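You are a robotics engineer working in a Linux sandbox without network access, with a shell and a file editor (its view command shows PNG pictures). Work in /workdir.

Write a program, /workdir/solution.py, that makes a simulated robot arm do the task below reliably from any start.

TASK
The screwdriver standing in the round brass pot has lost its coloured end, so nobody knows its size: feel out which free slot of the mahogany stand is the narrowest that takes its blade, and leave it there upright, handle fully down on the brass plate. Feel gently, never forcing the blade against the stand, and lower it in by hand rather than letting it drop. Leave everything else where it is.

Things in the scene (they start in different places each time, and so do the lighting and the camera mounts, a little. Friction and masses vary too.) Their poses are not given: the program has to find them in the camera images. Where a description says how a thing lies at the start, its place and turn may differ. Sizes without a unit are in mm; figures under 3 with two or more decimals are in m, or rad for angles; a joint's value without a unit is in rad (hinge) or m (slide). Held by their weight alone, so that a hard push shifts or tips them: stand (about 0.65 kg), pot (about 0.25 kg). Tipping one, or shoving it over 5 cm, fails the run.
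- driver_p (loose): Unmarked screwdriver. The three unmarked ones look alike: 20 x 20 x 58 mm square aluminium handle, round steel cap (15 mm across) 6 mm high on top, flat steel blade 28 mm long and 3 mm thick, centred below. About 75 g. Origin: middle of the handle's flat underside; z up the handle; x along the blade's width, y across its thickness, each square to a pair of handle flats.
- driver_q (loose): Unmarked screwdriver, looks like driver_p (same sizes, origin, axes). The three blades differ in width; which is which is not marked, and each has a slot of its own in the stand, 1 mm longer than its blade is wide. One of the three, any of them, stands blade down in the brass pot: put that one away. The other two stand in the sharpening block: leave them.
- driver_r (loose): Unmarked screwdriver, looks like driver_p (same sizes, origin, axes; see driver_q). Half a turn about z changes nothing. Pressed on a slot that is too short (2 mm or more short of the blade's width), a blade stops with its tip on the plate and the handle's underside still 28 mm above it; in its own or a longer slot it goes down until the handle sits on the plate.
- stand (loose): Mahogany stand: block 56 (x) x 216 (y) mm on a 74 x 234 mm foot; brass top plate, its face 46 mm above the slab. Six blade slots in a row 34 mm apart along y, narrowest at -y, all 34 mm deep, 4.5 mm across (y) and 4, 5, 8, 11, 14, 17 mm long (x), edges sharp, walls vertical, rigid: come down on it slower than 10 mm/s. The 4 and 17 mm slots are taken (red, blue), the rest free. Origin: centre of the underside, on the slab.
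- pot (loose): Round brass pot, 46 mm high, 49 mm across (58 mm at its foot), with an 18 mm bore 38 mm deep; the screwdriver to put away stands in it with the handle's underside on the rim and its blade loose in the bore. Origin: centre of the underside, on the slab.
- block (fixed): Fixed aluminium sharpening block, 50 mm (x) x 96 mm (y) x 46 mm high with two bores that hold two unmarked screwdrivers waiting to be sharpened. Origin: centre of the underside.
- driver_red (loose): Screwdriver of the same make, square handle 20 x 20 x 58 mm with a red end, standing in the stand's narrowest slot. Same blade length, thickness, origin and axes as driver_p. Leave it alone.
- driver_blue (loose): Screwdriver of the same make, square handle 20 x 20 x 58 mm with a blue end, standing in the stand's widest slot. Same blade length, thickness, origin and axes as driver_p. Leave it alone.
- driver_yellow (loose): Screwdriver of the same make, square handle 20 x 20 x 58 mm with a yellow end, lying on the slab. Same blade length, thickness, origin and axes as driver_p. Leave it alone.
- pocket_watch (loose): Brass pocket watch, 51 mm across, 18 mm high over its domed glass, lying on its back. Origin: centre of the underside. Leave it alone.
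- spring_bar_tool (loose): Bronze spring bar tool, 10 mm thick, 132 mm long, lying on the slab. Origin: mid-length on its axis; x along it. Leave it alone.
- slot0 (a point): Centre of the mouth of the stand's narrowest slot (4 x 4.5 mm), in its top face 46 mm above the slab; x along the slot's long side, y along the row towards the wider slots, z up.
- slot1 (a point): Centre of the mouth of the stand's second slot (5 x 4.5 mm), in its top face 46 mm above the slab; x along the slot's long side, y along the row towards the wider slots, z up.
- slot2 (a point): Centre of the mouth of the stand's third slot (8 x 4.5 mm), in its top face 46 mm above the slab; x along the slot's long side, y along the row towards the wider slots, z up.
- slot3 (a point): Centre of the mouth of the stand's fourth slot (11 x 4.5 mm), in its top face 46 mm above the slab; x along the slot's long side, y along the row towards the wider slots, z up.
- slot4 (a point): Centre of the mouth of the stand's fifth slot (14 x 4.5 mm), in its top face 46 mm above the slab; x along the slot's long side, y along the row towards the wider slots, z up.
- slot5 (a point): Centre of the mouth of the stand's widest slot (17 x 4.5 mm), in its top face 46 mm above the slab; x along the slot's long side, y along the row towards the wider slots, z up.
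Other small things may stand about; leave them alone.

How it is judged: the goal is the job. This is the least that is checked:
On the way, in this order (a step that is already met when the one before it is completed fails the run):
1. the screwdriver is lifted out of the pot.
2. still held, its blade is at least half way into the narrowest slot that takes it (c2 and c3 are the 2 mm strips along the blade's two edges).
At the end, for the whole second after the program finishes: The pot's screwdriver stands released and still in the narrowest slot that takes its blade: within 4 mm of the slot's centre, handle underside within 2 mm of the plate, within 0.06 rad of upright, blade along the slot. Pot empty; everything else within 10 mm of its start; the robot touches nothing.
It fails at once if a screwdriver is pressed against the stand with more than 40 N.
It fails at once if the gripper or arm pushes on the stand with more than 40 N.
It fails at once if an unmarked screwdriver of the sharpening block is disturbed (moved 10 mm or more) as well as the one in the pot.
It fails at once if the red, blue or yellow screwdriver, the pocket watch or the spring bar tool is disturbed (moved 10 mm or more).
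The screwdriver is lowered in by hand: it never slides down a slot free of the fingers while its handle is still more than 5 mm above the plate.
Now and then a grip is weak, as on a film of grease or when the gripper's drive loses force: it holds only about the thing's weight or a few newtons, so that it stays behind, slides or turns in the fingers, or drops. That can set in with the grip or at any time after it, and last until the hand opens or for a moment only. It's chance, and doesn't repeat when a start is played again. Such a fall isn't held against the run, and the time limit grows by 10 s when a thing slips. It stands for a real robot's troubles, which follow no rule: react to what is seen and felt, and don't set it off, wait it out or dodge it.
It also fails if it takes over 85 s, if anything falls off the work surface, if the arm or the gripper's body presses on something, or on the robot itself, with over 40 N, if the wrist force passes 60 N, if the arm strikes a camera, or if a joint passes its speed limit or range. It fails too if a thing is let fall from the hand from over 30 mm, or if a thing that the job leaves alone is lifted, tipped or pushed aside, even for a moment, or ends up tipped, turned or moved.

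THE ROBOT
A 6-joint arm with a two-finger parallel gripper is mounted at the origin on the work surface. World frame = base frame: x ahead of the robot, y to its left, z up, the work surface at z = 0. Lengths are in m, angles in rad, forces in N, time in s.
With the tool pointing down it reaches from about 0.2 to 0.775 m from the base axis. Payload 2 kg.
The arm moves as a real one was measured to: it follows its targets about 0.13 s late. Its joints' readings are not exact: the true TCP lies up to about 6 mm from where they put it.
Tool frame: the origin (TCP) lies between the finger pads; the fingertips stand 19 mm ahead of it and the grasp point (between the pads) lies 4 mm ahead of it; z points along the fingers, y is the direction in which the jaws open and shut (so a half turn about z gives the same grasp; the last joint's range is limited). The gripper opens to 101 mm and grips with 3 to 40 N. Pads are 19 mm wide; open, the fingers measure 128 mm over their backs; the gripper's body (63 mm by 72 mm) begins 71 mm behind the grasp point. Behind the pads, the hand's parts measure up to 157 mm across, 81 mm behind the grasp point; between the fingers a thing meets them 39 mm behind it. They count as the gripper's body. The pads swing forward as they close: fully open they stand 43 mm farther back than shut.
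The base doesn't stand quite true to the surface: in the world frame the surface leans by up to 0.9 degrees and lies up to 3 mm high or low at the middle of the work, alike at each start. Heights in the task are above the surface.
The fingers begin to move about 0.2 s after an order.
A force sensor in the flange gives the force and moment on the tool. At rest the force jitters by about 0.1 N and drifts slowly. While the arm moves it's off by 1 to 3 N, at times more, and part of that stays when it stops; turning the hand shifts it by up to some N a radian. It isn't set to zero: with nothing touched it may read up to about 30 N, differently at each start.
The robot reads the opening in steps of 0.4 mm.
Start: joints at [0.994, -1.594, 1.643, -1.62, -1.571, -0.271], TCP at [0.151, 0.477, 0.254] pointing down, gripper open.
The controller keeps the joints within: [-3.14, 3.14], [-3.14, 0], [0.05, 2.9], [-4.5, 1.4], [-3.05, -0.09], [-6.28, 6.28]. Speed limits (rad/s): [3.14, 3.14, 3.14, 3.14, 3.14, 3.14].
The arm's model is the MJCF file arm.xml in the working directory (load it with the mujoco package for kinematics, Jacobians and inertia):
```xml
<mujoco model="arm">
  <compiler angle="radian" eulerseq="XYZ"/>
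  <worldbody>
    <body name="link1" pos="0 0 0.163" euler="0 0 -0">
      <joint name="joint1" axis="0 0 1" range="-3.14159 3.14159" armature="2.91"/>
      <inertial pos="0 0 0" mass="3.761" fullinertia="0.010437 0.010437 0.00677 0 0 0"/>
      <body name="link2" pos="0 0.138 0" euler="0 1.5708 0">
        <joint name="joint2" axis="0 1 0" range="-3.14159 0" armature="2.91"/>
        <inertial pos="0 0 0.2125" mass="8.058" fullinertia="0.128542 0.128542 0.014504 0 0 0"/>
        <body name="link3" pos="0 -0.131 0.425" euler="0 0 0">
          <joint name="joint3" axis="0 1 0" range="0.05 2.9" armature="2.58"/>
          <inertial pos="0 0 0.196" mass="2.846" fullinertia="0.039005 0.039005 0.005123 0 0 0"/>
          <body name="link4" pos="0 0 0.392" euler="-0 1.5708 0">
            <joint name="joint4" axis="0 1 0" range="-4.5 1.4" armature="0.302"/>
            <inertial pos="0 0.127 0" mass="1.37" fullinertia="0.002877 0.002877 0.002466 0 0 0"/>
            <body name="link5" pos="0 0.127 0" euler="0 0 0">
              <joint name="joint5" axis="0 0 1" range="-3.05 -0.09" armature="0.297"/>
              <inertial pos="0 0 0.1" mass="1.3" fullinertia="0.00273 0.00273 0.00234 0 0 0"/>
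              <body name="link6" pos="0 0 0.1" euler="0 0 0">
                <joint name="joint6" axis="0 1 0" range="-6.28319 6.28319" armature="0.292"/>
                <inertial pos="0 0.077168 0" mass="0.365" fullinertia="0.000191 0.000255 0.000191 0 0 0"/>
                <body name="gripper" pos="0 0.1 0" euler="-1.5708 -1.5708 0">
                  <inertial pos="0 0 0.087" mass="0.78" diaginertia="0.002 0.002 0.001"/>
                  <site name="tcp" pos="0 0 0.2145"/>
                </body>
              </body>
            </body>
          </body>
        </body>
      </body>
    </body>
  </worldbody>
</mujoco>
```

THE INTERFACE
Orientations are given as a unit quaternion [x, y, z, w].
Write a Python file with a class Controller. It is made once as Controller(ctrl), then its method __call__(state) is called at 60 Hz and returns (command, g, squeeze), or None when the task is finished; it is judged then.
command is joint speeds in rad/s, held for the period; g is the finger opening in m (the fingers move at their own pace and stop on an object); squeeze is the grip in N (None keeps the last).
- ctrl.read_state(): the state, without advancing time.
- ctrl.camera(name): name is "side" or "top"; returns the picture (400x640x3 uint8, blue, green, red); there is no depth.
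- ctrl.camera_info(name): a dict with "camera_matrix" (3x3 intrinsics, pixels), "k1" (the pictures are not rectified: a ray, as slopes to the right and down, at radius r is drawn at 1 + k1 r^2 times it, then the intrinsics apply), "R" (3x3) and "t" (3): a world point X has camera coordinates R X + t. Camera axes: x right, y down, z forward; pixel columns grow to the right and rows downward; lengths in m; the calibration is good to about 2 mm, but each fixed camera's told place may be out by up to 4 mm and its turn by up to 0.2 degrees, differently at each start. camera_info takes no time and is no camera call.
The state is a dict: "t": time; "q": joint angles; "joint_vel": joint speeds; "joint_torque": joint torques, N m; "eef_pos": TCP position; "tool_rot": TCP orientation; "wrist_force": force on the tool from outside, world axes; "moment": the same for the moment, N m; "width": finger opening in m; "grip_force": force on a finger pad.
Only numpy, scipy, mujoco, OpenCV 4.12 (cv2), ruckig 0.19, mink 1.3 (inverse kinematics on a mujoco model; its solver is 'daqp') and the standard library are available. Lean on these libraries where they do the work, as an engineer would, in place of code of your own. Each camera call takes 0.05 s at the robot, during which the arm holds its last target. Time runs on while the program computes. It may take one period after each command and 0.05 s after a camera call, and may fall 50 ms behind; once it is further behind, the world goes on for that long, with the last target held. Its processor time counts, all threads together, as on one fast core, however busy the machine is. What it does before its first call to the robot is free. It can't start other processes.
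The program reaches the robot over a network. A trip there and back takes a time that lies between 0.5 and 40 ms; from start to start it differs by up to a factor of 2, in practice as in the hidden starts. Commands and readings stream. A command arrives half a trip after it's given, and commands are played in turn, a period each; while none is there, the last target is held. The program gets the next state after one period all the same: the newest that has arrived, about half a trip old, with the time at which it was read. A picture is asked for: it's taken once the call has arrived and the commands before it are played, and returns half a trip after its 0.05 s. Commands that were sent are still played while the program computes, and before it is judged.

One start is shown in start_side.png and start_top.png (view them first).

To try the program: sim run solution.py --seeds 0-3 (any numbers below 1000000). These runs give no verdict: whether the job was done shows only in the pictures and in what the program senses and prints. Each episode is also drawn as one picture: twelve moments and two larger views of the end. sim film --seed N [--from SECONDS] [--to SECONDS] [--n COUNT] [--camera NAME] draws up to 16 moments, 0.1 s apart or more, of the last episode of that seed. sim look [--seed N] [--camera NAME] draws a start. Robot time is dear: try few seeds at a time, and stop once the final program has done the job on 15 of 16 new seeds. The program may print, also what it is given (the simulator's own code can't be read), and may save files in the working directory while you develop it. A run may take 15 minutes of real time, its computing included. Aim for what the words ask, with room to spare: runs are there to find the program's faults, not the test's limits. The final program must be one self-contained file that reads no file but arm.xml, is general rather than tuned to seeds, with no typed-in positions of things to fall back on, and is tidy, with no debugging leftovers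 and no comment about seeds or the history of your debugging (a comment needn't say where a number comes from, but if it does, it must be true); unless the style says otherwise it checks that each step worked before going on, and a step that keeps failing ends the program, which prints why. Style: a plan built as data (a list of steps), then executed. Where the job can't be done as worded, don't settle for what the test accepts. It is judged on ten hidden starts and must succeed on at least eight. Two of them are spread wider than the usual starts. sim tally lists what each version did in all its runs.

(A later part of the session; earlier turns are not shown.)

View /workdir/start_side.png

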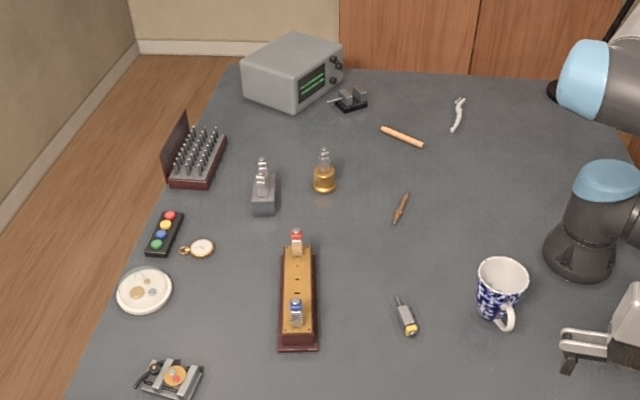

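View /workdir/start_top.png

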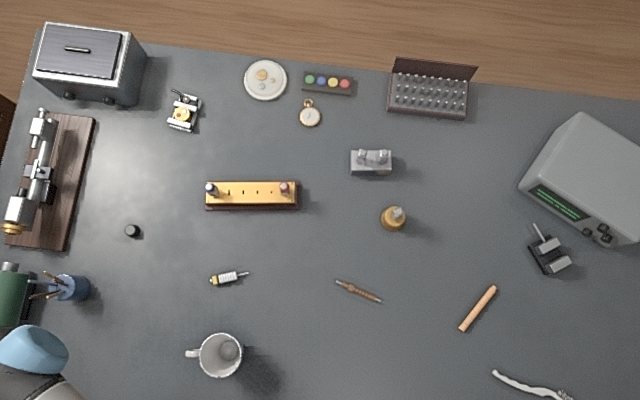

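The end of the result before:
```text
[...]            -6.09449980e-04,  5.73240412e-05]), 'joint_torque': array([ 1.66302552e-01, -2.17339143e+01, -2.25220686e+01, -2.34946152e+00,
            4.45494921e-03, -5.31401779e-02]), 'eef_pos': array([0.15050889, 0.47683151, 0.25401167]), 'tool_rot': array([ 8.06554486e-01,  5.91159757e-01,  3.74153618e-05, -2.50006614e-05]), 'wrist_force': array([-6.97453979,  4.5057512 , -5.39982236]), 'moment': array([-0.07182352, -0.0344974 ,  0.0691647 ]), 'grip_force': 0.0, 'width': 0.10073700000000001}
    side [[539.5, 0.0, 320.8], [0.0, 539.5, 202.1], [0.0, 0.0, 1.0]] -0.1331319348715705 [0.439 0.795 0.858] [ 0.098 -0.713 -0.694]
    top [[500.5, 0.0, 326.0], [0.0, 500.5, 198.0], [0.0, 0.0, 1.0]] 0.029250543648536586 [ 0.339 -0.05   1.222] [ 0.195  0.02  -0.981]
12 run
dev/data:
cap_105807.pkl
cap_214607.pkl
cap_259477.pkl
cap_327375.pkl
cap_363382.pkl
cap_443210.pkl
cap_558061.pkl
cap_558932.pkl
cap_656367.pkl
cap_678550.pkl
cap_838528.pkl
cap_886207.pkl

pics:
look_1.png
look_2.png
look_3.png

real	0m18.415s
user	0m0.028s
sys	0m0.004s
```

```bash
cd /workdir/dev; i=0; for k in 443210 105807 558061 327375 838528 363382 558932 886207 678550 259477 656367 214607; do mv data/cap_$k.pkl data/s$i.pkl; i=$((i+1)); done
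cat > v.py <<'E'
import pickle,numpy as np,cv2
D=[pickle.load(open(f'data/s{i}.pkl','rb')) for i in range(12)]
for n in('top','side'):
    ims=[d[n][0][80:320,150:470] if n=='top' else d[n][0][100:400,180:500] for d in D]
    ims=[cv2.resize(i,None,fx=1.5,fy=1.5,interpolation=cv2.INTER_CUBIC) for i in ims]
    cv2.imwrite(f'm_{n}.png',np.vstack([np.hstack(ims[r*4:r*4+4]) for r in range(3)]))
d=D[0]
print((d['top'][0].astype(float)-d['top'][1]).std())
E
python v.py
```

View /workdir/dev/m_top.png

View /workdir/dev/m_side.png

```text
2.9575474980952574
```

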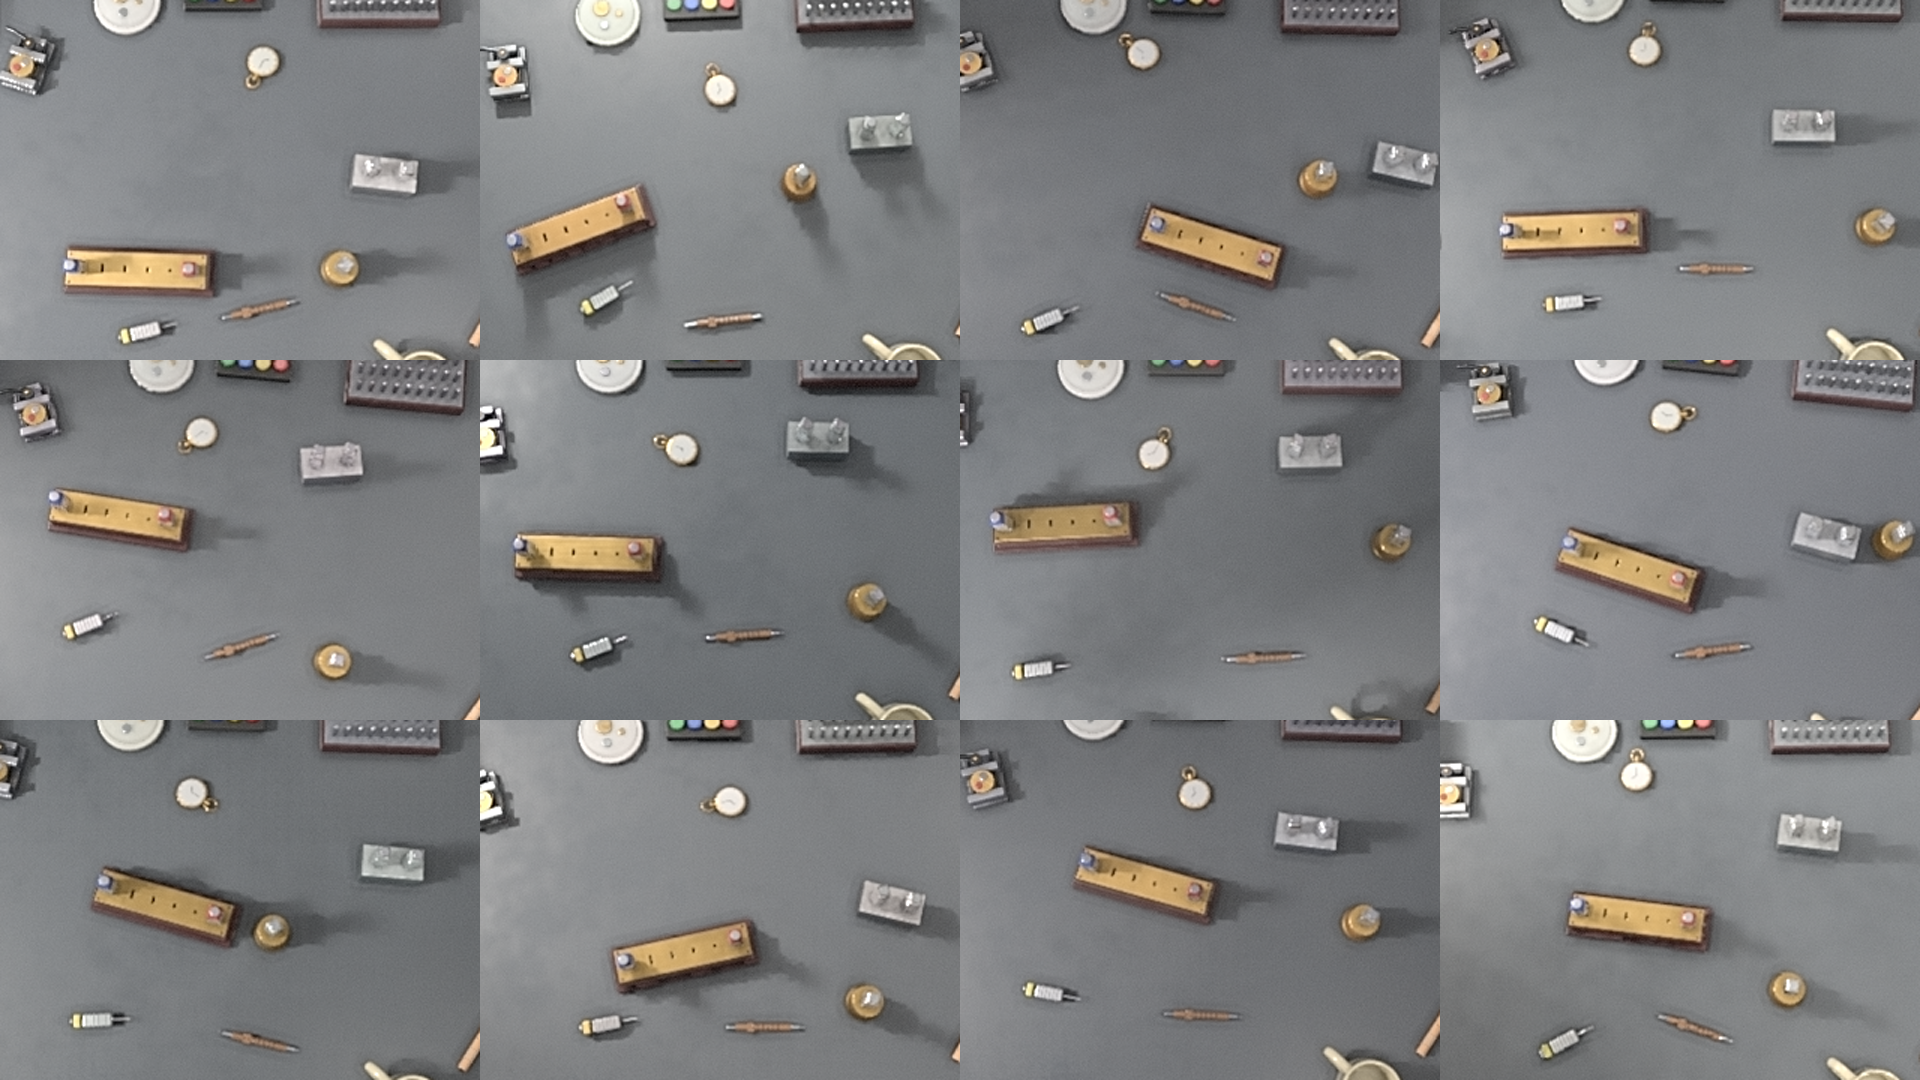

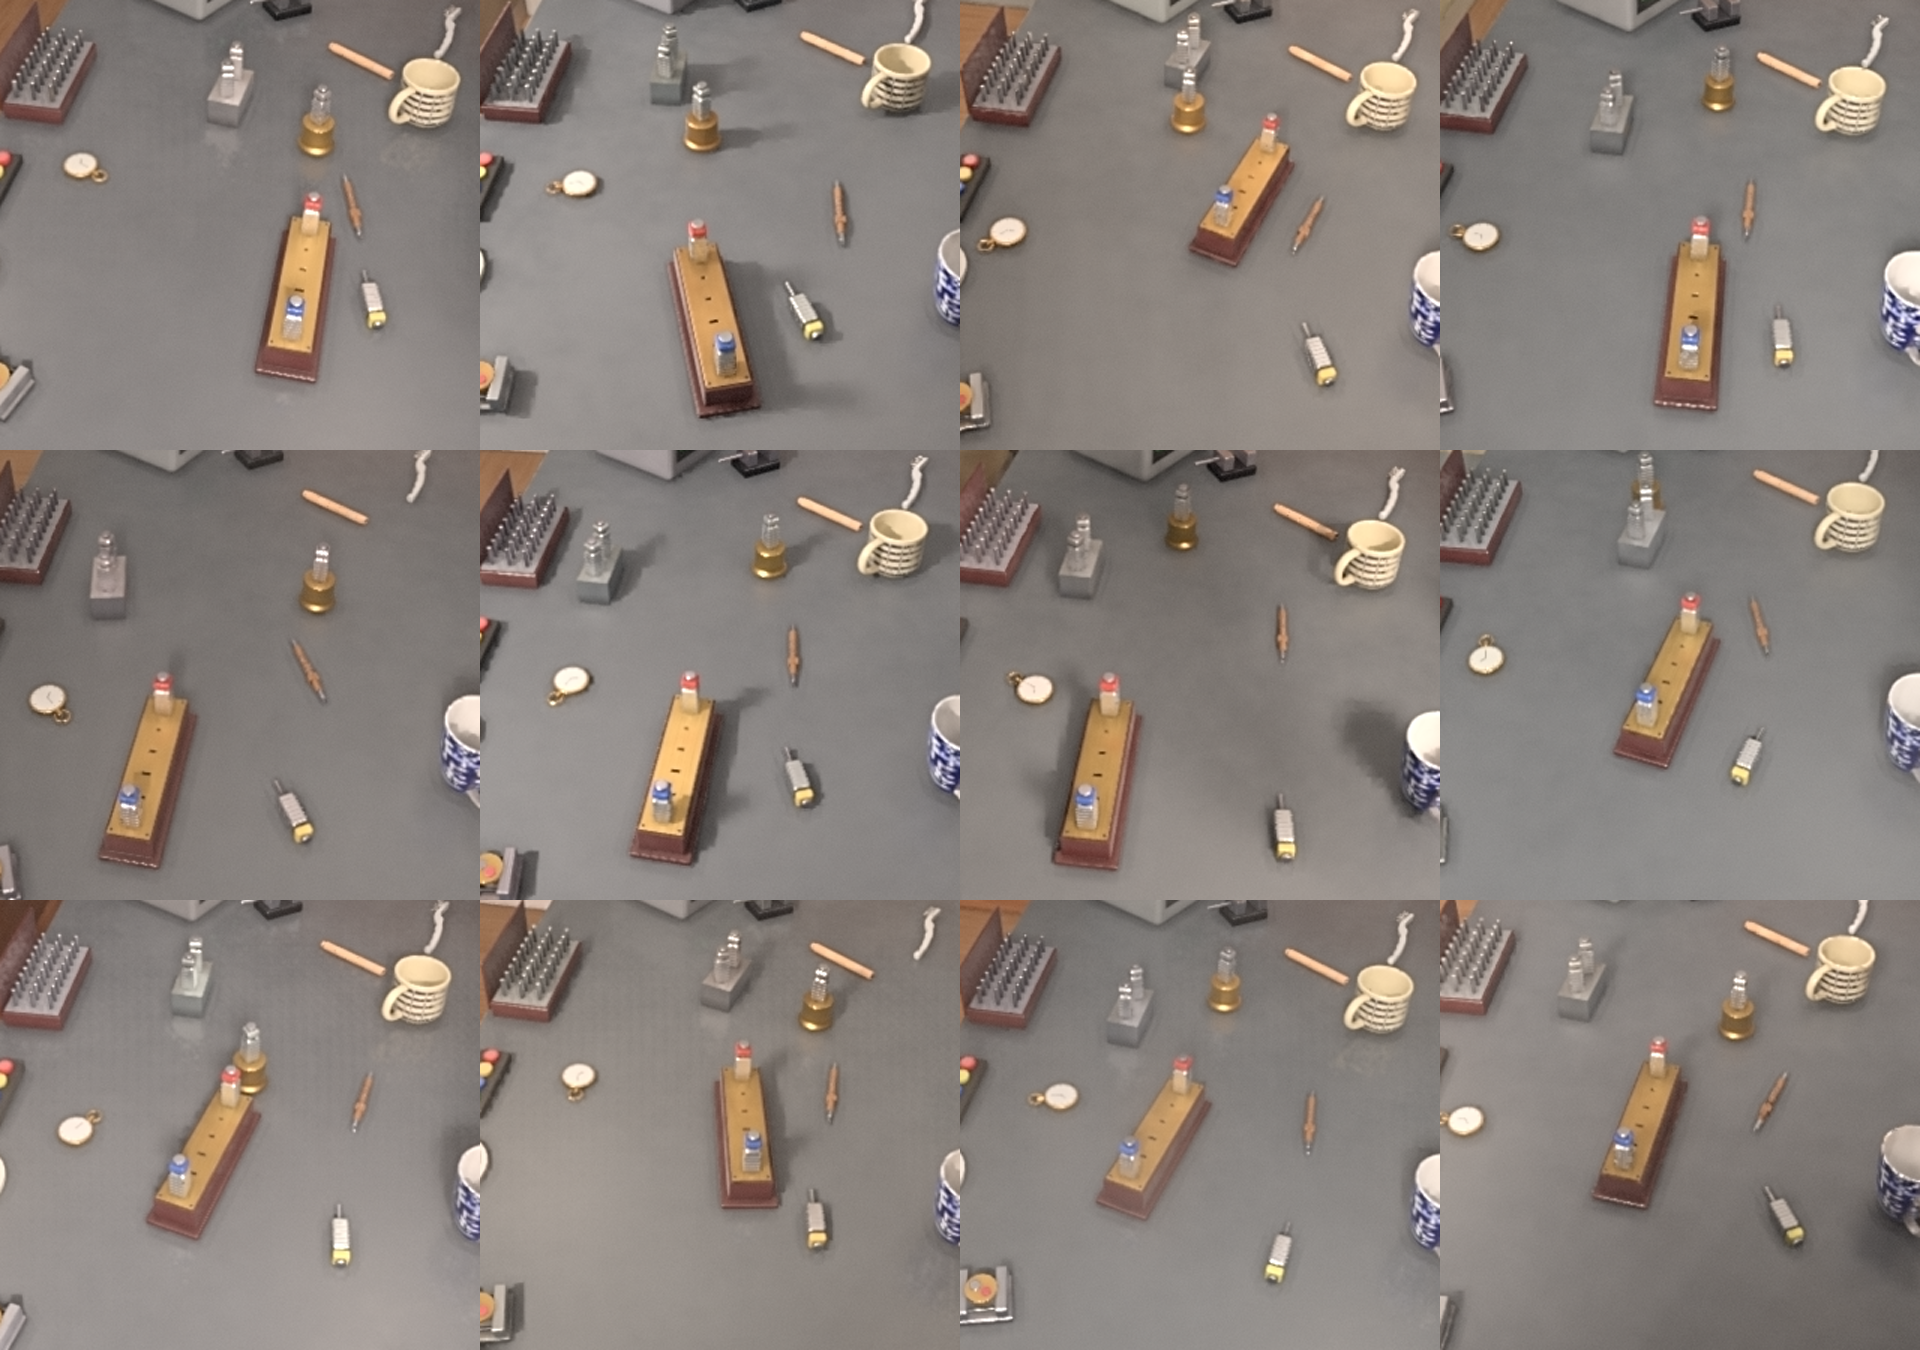

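```bash
cd /workdir/dev; cat > lib.py <<'E'
import pickle,numpy as np,cv2
class Cam:
    def __init__(s,i):
        s.K=np.array(i['camera_matrix']);s.k1=i['k1'];s.R=np.array(i['R']);s.t=np.array(i['t']);s.c=-s.R.T@s.t
    def proj(s,X):
        p=np.asarray(X,float)@s.R.T+s.t; u=p[...,:2]/p[...,2:]
        u=u*(1+s.k1*(u**2).sum(-1,keepdims=True))
        return u*[s.K[0,0],s.K[1,1]]+s.K[:2,2]
    def ray(s,px):
        d=(np.asarray(px,float)-s.K[:2,2])/[s.K[0,0],s.K[1,1]];u=d
        for _ in range(8): u=d/(1+s.k1*(u**2).sum(-1,keepdims=True))
        return np.concatenate([u,np.ones_like(u[...,:1])],-1)@s.R
    def plane(s,px,z):
        r=s.ray(px); return s.c+r*((z-s.c[2])/r[...,2:])
def load(i): return pickle.load(open(f'/workdir/dev/data/s{i}.pkl','rb'))
def crop(im,c,w,h,f,interp=cv2.INTER_CUBIC):
    M=np.array([[f,0,-f*c[0]+w*f/2],[0,f,-f*c[1]+h*f/2]],float)
    return cv2.warpAffine(im,M,(int(w*f),int(h*f)),flags=interp)
def grid(ims,n):
    ims=list(ims)
    while len(ims)%n: ims.append(np.zeros_like(ims[0]))
    return np.vstack([np.hstack(ims[i:i+n]) for i in range(0,len(ims),n)])
E
cat > v2.py <<'E'
from lib import *
P=[(340,268),(799,182),(1318,178),(1875,226),(332,661),(867,602),(1392,542),(1892,540),(271,932),(864,1002),(1360,922),(1787,989)]
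o=[];o2=[]
for i in range(12):
    d=load(i);T=Cam(d['top_info']);S=Cam(d['side_info'])
    p=np.array([P[i][0]%480/1.5+150,P[i][1]%360/1.5+80]);X=T.plane(p,0.02);print(i,X.round(3))
    X[2]=.06
    o.append(crop(np.mean(d['top'],0).astype(np.uint8),T.proj(X),40,40,8))
    o2.append(crop(np.mean(d['side'],0).astype(np.uint8),S.proj(X),40,60,8))
cv2.imwrite('a.png',np.vstack([grid(o[:6],6),grid(o2[:6],6),grid(o[6:],6),grid(o2[6:],6)]))
E
python v2.py
```

View /workdir/dev/a.png

```text
0 [ 0.437 -0.165  0.02 ]
1 [ 0.568 -0.124  0.02 ]
2 [ 0.585 -0.2    0.02 ]
3 [ 0.488 -0.294  0.02 ]
4 [ 0.395 -0.154  0.02 ]
5 [ 0.465 -0.238  0.02 ]
6 [ 0.58  -0.318  0.02 ]
7 [ 0.607 -0.322  0.02 ]
8 [ 0.523 -0.067  0.02 ]
9 [ 0.415 -0.226  0.02 ]
10 [ 0.524 -0.272  0.02 ]
11 [ 0.428 -0.157  0.02 ]
```

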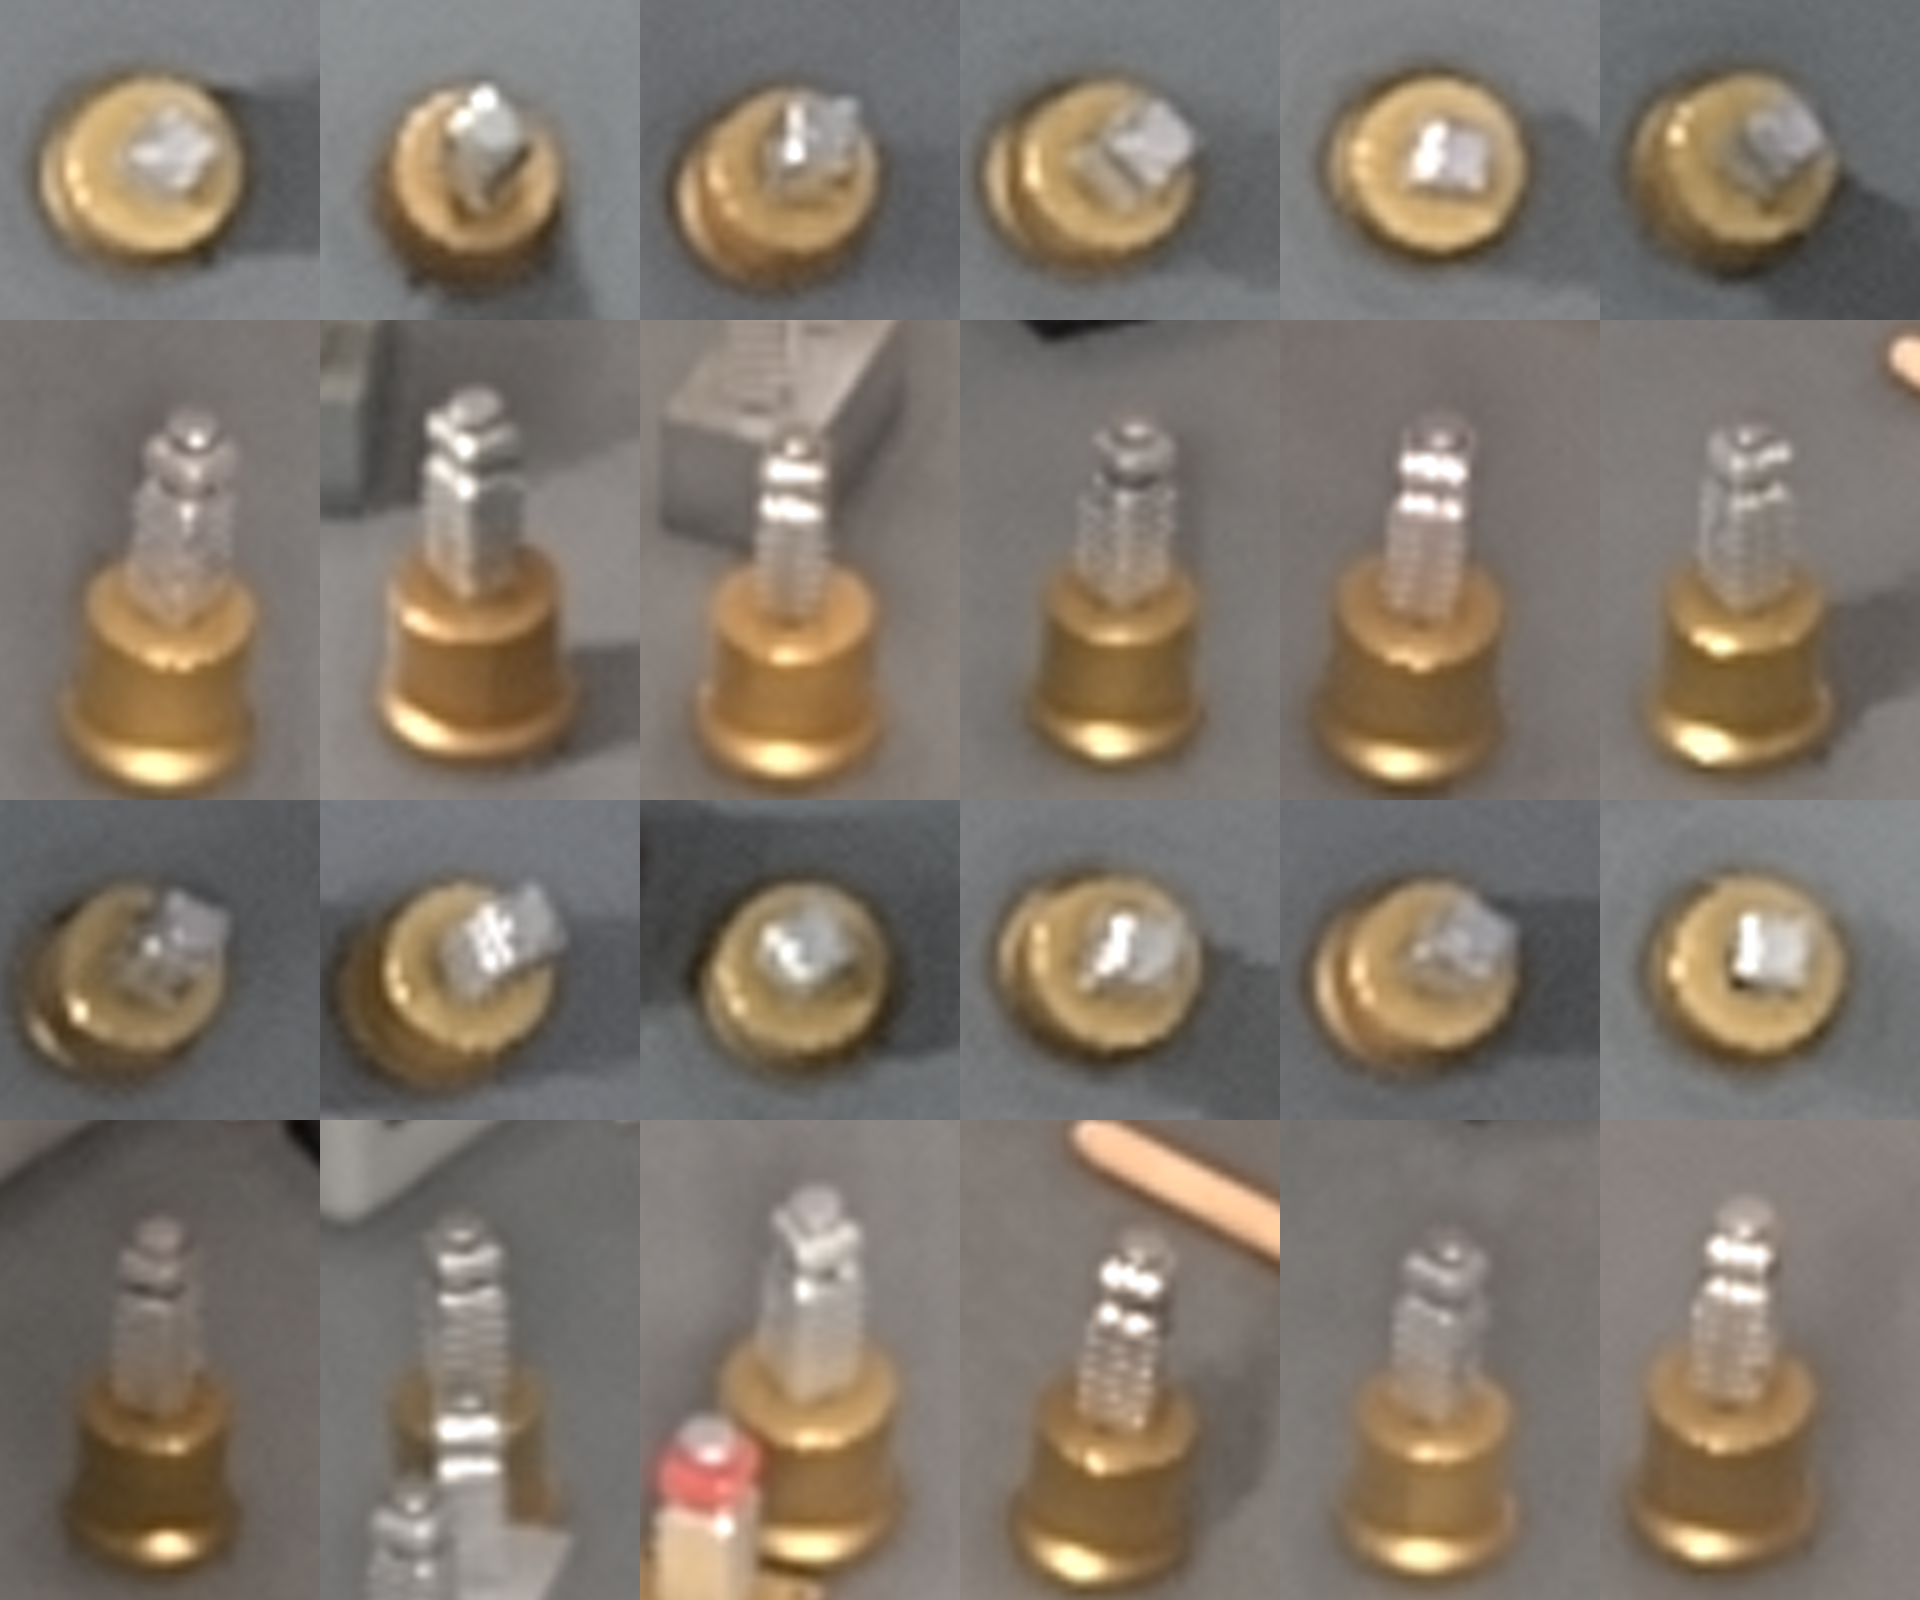

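```bash
cd /workdir/dev; cat > per.py <<'E'
import numpy as np, cv2
from scipy.optimize import least_squares, minimize
from scipy.special import ndtr
from scipy.ndimage import map_coordinates
from lib import *
MM=1e-3
PLATE_Z=46*MM; RIM_Z=46*MM
SLOT_LENGTHS=np.array([4,5,8,11,14,17])*MM; SLOT_Y=(np.arange(6)-2.5)*34*MM; SLOT_W=4.5*MM
def rotz(a):
    c,s=np.cos(a),np.sin(a); return np.array([[c,-s,0],[s,c,0],[0,0,1.]])
def sample(cam,img,pts):
    px=cam.proj(pts).astype(np.float32)
    return cv2.remap(img,px[...,0],px[...,1],cv2.INTER_CUBIC,borderMode=cv2.BORDER_CONSTANT)
def lattice(xs,ys,z=0.):
    X,Y=np.meshgrid(xs,ys,indexing='ij'); return np.stack([X,Y,np.full_like(X,z)],-1)
def brassiness(img):
    b,g,r=cv2.split(img)
    return np.clip((np.minimum(g,r)-b-np.maximum(0,(r-g)-(g-b)))/(r+20),0,.3)/.3
def coarse(cam,img):
    step=3*MM
    pts=lattice(np.arange(.15,.85,step),np.arange(-.6,.6,step),PLATE_Z)
    m=sample(cam,brassiness(img),pts)
    k=lattice(*[np.arange(-42,43)*step]*2)
    best=(-9,)
    for yaw in np.arange(-np.pi/2,np.pi/2,np.radians(5)):
        l=np.abs(k@rotz(yaw))
        ins=(l[...,0]<24*MM)&(l[...,1]<104*MM); out=(l[...,0]<44*MM)&(l[...,1]<120*MM)&~((l[...,0]<30*MM)&(l[...,1]<110*MM))
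        r=cv2.filter2D(m,-1,(ins/ins.sum()-out/out.sum()).astype(np.float32))
        i=np.unravel_index(r.argmax(),r.shape)
        if r[i]>best[0]: best=(r[i],pts[i],yaw)
    sc,c,yaw=best
    l=np.abs((pts-c)@rotz(yaw)); m2=m.copy(); m2[(l[...,0]<34*MM)&(l[...,1]<114*MM)]=0
    rr=np.linalg.norm(k,axis=-1)
    ins=(rr>12*MM)&(rr<25*MM); out=(rr>36*MM)&(rr<46*MM)
    r=cv2.filter2D(m2,-1,(ins/ins.sum()-out/out.sum()).astype(np.float32))
    i=np.unravel_index(r.argmax(),r.shape)
    r2=r.copy(); r2[np.linalg.norm(pts-pts[i],axis=-1)<.05]=-1
    return best,(r[i],pts[i],r2.max()),m
if __name__=='__main__':
    import time
    o=[]
    for i in range(12):
        d=load(i);T=Cam(d['top_info']);S=Cam(d['side_info']);top=np.mean(d['top'],0).astype(np.float32);side=np.mean(d['side'],0).astype(np.float32)
        t=time.time();b,p,m=coarse(T,top);print(i,b,p,time.time()-t)
        L=lattice(np.arange(-45,45,.5)*MM,np.arange(-125,125,.5)*MM)@rotz(b[2]).T+b[1]
        o+=[sample(T,top,L),sample(S,side,L),cv2.cvtColor(sample(T,brassiness(top),L)*255,cv2.COLOR_GRAY2BGR)]
    cv2.imwrite('a.png',grid(o,3).clip(0,255)[:180*8])
E
python per.py
```

View /workdir/dev/a.png

```text
0 (np.float32(0.7290171), array([0.435, 0.144, 0.046]), np.float64(-1.7763568394002505e-15)) (np.float32(0.622431), array([ 0.435, -0.162,  0.046]), np.float32(0.38478217)) 0.2131044864654541
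1 (np.float32(0.6609253), array([0.51 , 0.231, 0.046]), np.float64(0.34906585039886373)) (np.float32(0.5787776), array([ 0.561, -0.12 ,  0.046]), np.float32(0.38344637)) 0.21048402786254883
2 (np.float32(0.6916661), array([ 0.474, -0.027,  0.046]), np.float64(-0.2617993877991509)) (np.float32(0.6102756), array([ 0.576, -0.195,  0.046]), np.float32(0.39594546)) 0.1997675895690918
3 (np.float32(0.716236), array([0.468, 0.186, 0.046]), np.float64(0.0872664625997146)) (np.float32(0.60441816), array([ 0.483, -0.288,  0.046]), np.float32(0.36153728)) 0.18669867515563965
4 (np.float32(0.72695464), array([0.594, 0.207, 0.046]), np.float64(-0.08726646259971815)) (np.float32(0.6443183), array([ 0.396, -0.153,  0.046]), np.float32(0.31927097)) 0.19156575202941895
5 (np.float32(0.75033987), array([0.546, 0.204, 0.046]), np.float64(-1.7763568394002505e-15)) (np.float32(0.63919556), array([ 0.462, -0.231,  0.046]), np.float32(0.35395542)) 0.19320106506347656
6 (np.float32(0.6576641), array([0.603, 0.204, 0.046]), np.float64(0.0872664625997146)) (np.float32(0.5586329), array([ 0.573, -0.306,  0.046]), np.float32(0.25664154)) 0.2092270851135254
7 (np.float32(0.71896696), array([0.513, 0.087, 0.046]), np.float64(-0.17453292519943453)) (np.float32(0.65108126), array([ 0.6  , -0.315,  0.046]), np.float32(0.40173674)) 0.19340133666992188
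8 (np.float32(0.7417232), array([0.564, 0.102, 0.046]), np.float64(-0.2617993877991509)) (np.float32(0.6160498), array([ 0.522, -0.066,  0.046]), np.float32(0.3349781)) 0.1929466724395752
9 (np.float32(0.7334975), array([0.498, 0.057, 0.046]), np.float64(0.17453292519943098)) (np.float32(0.61549133), array([ 0.414, -0.222,  0.046]), np.float32(0.4173034)) 0.20129632949829102
10 (np.float32(0.6907921), array([0.579, 0.075, 0.046]), np.float64(-0.2617993877991509)) (np.float32(0.5912513), array([ 0.519, -0.267,  0.046]), np.float32(0.36251098)) 0.21007037162780762
11 (np.float32(0.721635), array([0.543, 0.081, 0.046]), np.float64(-0.17453292519943453)) (np.float32(0.65580136), array([ 0.426, -0.156,  0.046]), np.float32(0.4325042)) 0.20337700843811035
[ WARN:0@3.129] global loadsave.cpp:1063 imwrite_ Unsupported depth image for selected encoder is fallbacked to CV_8U.
```

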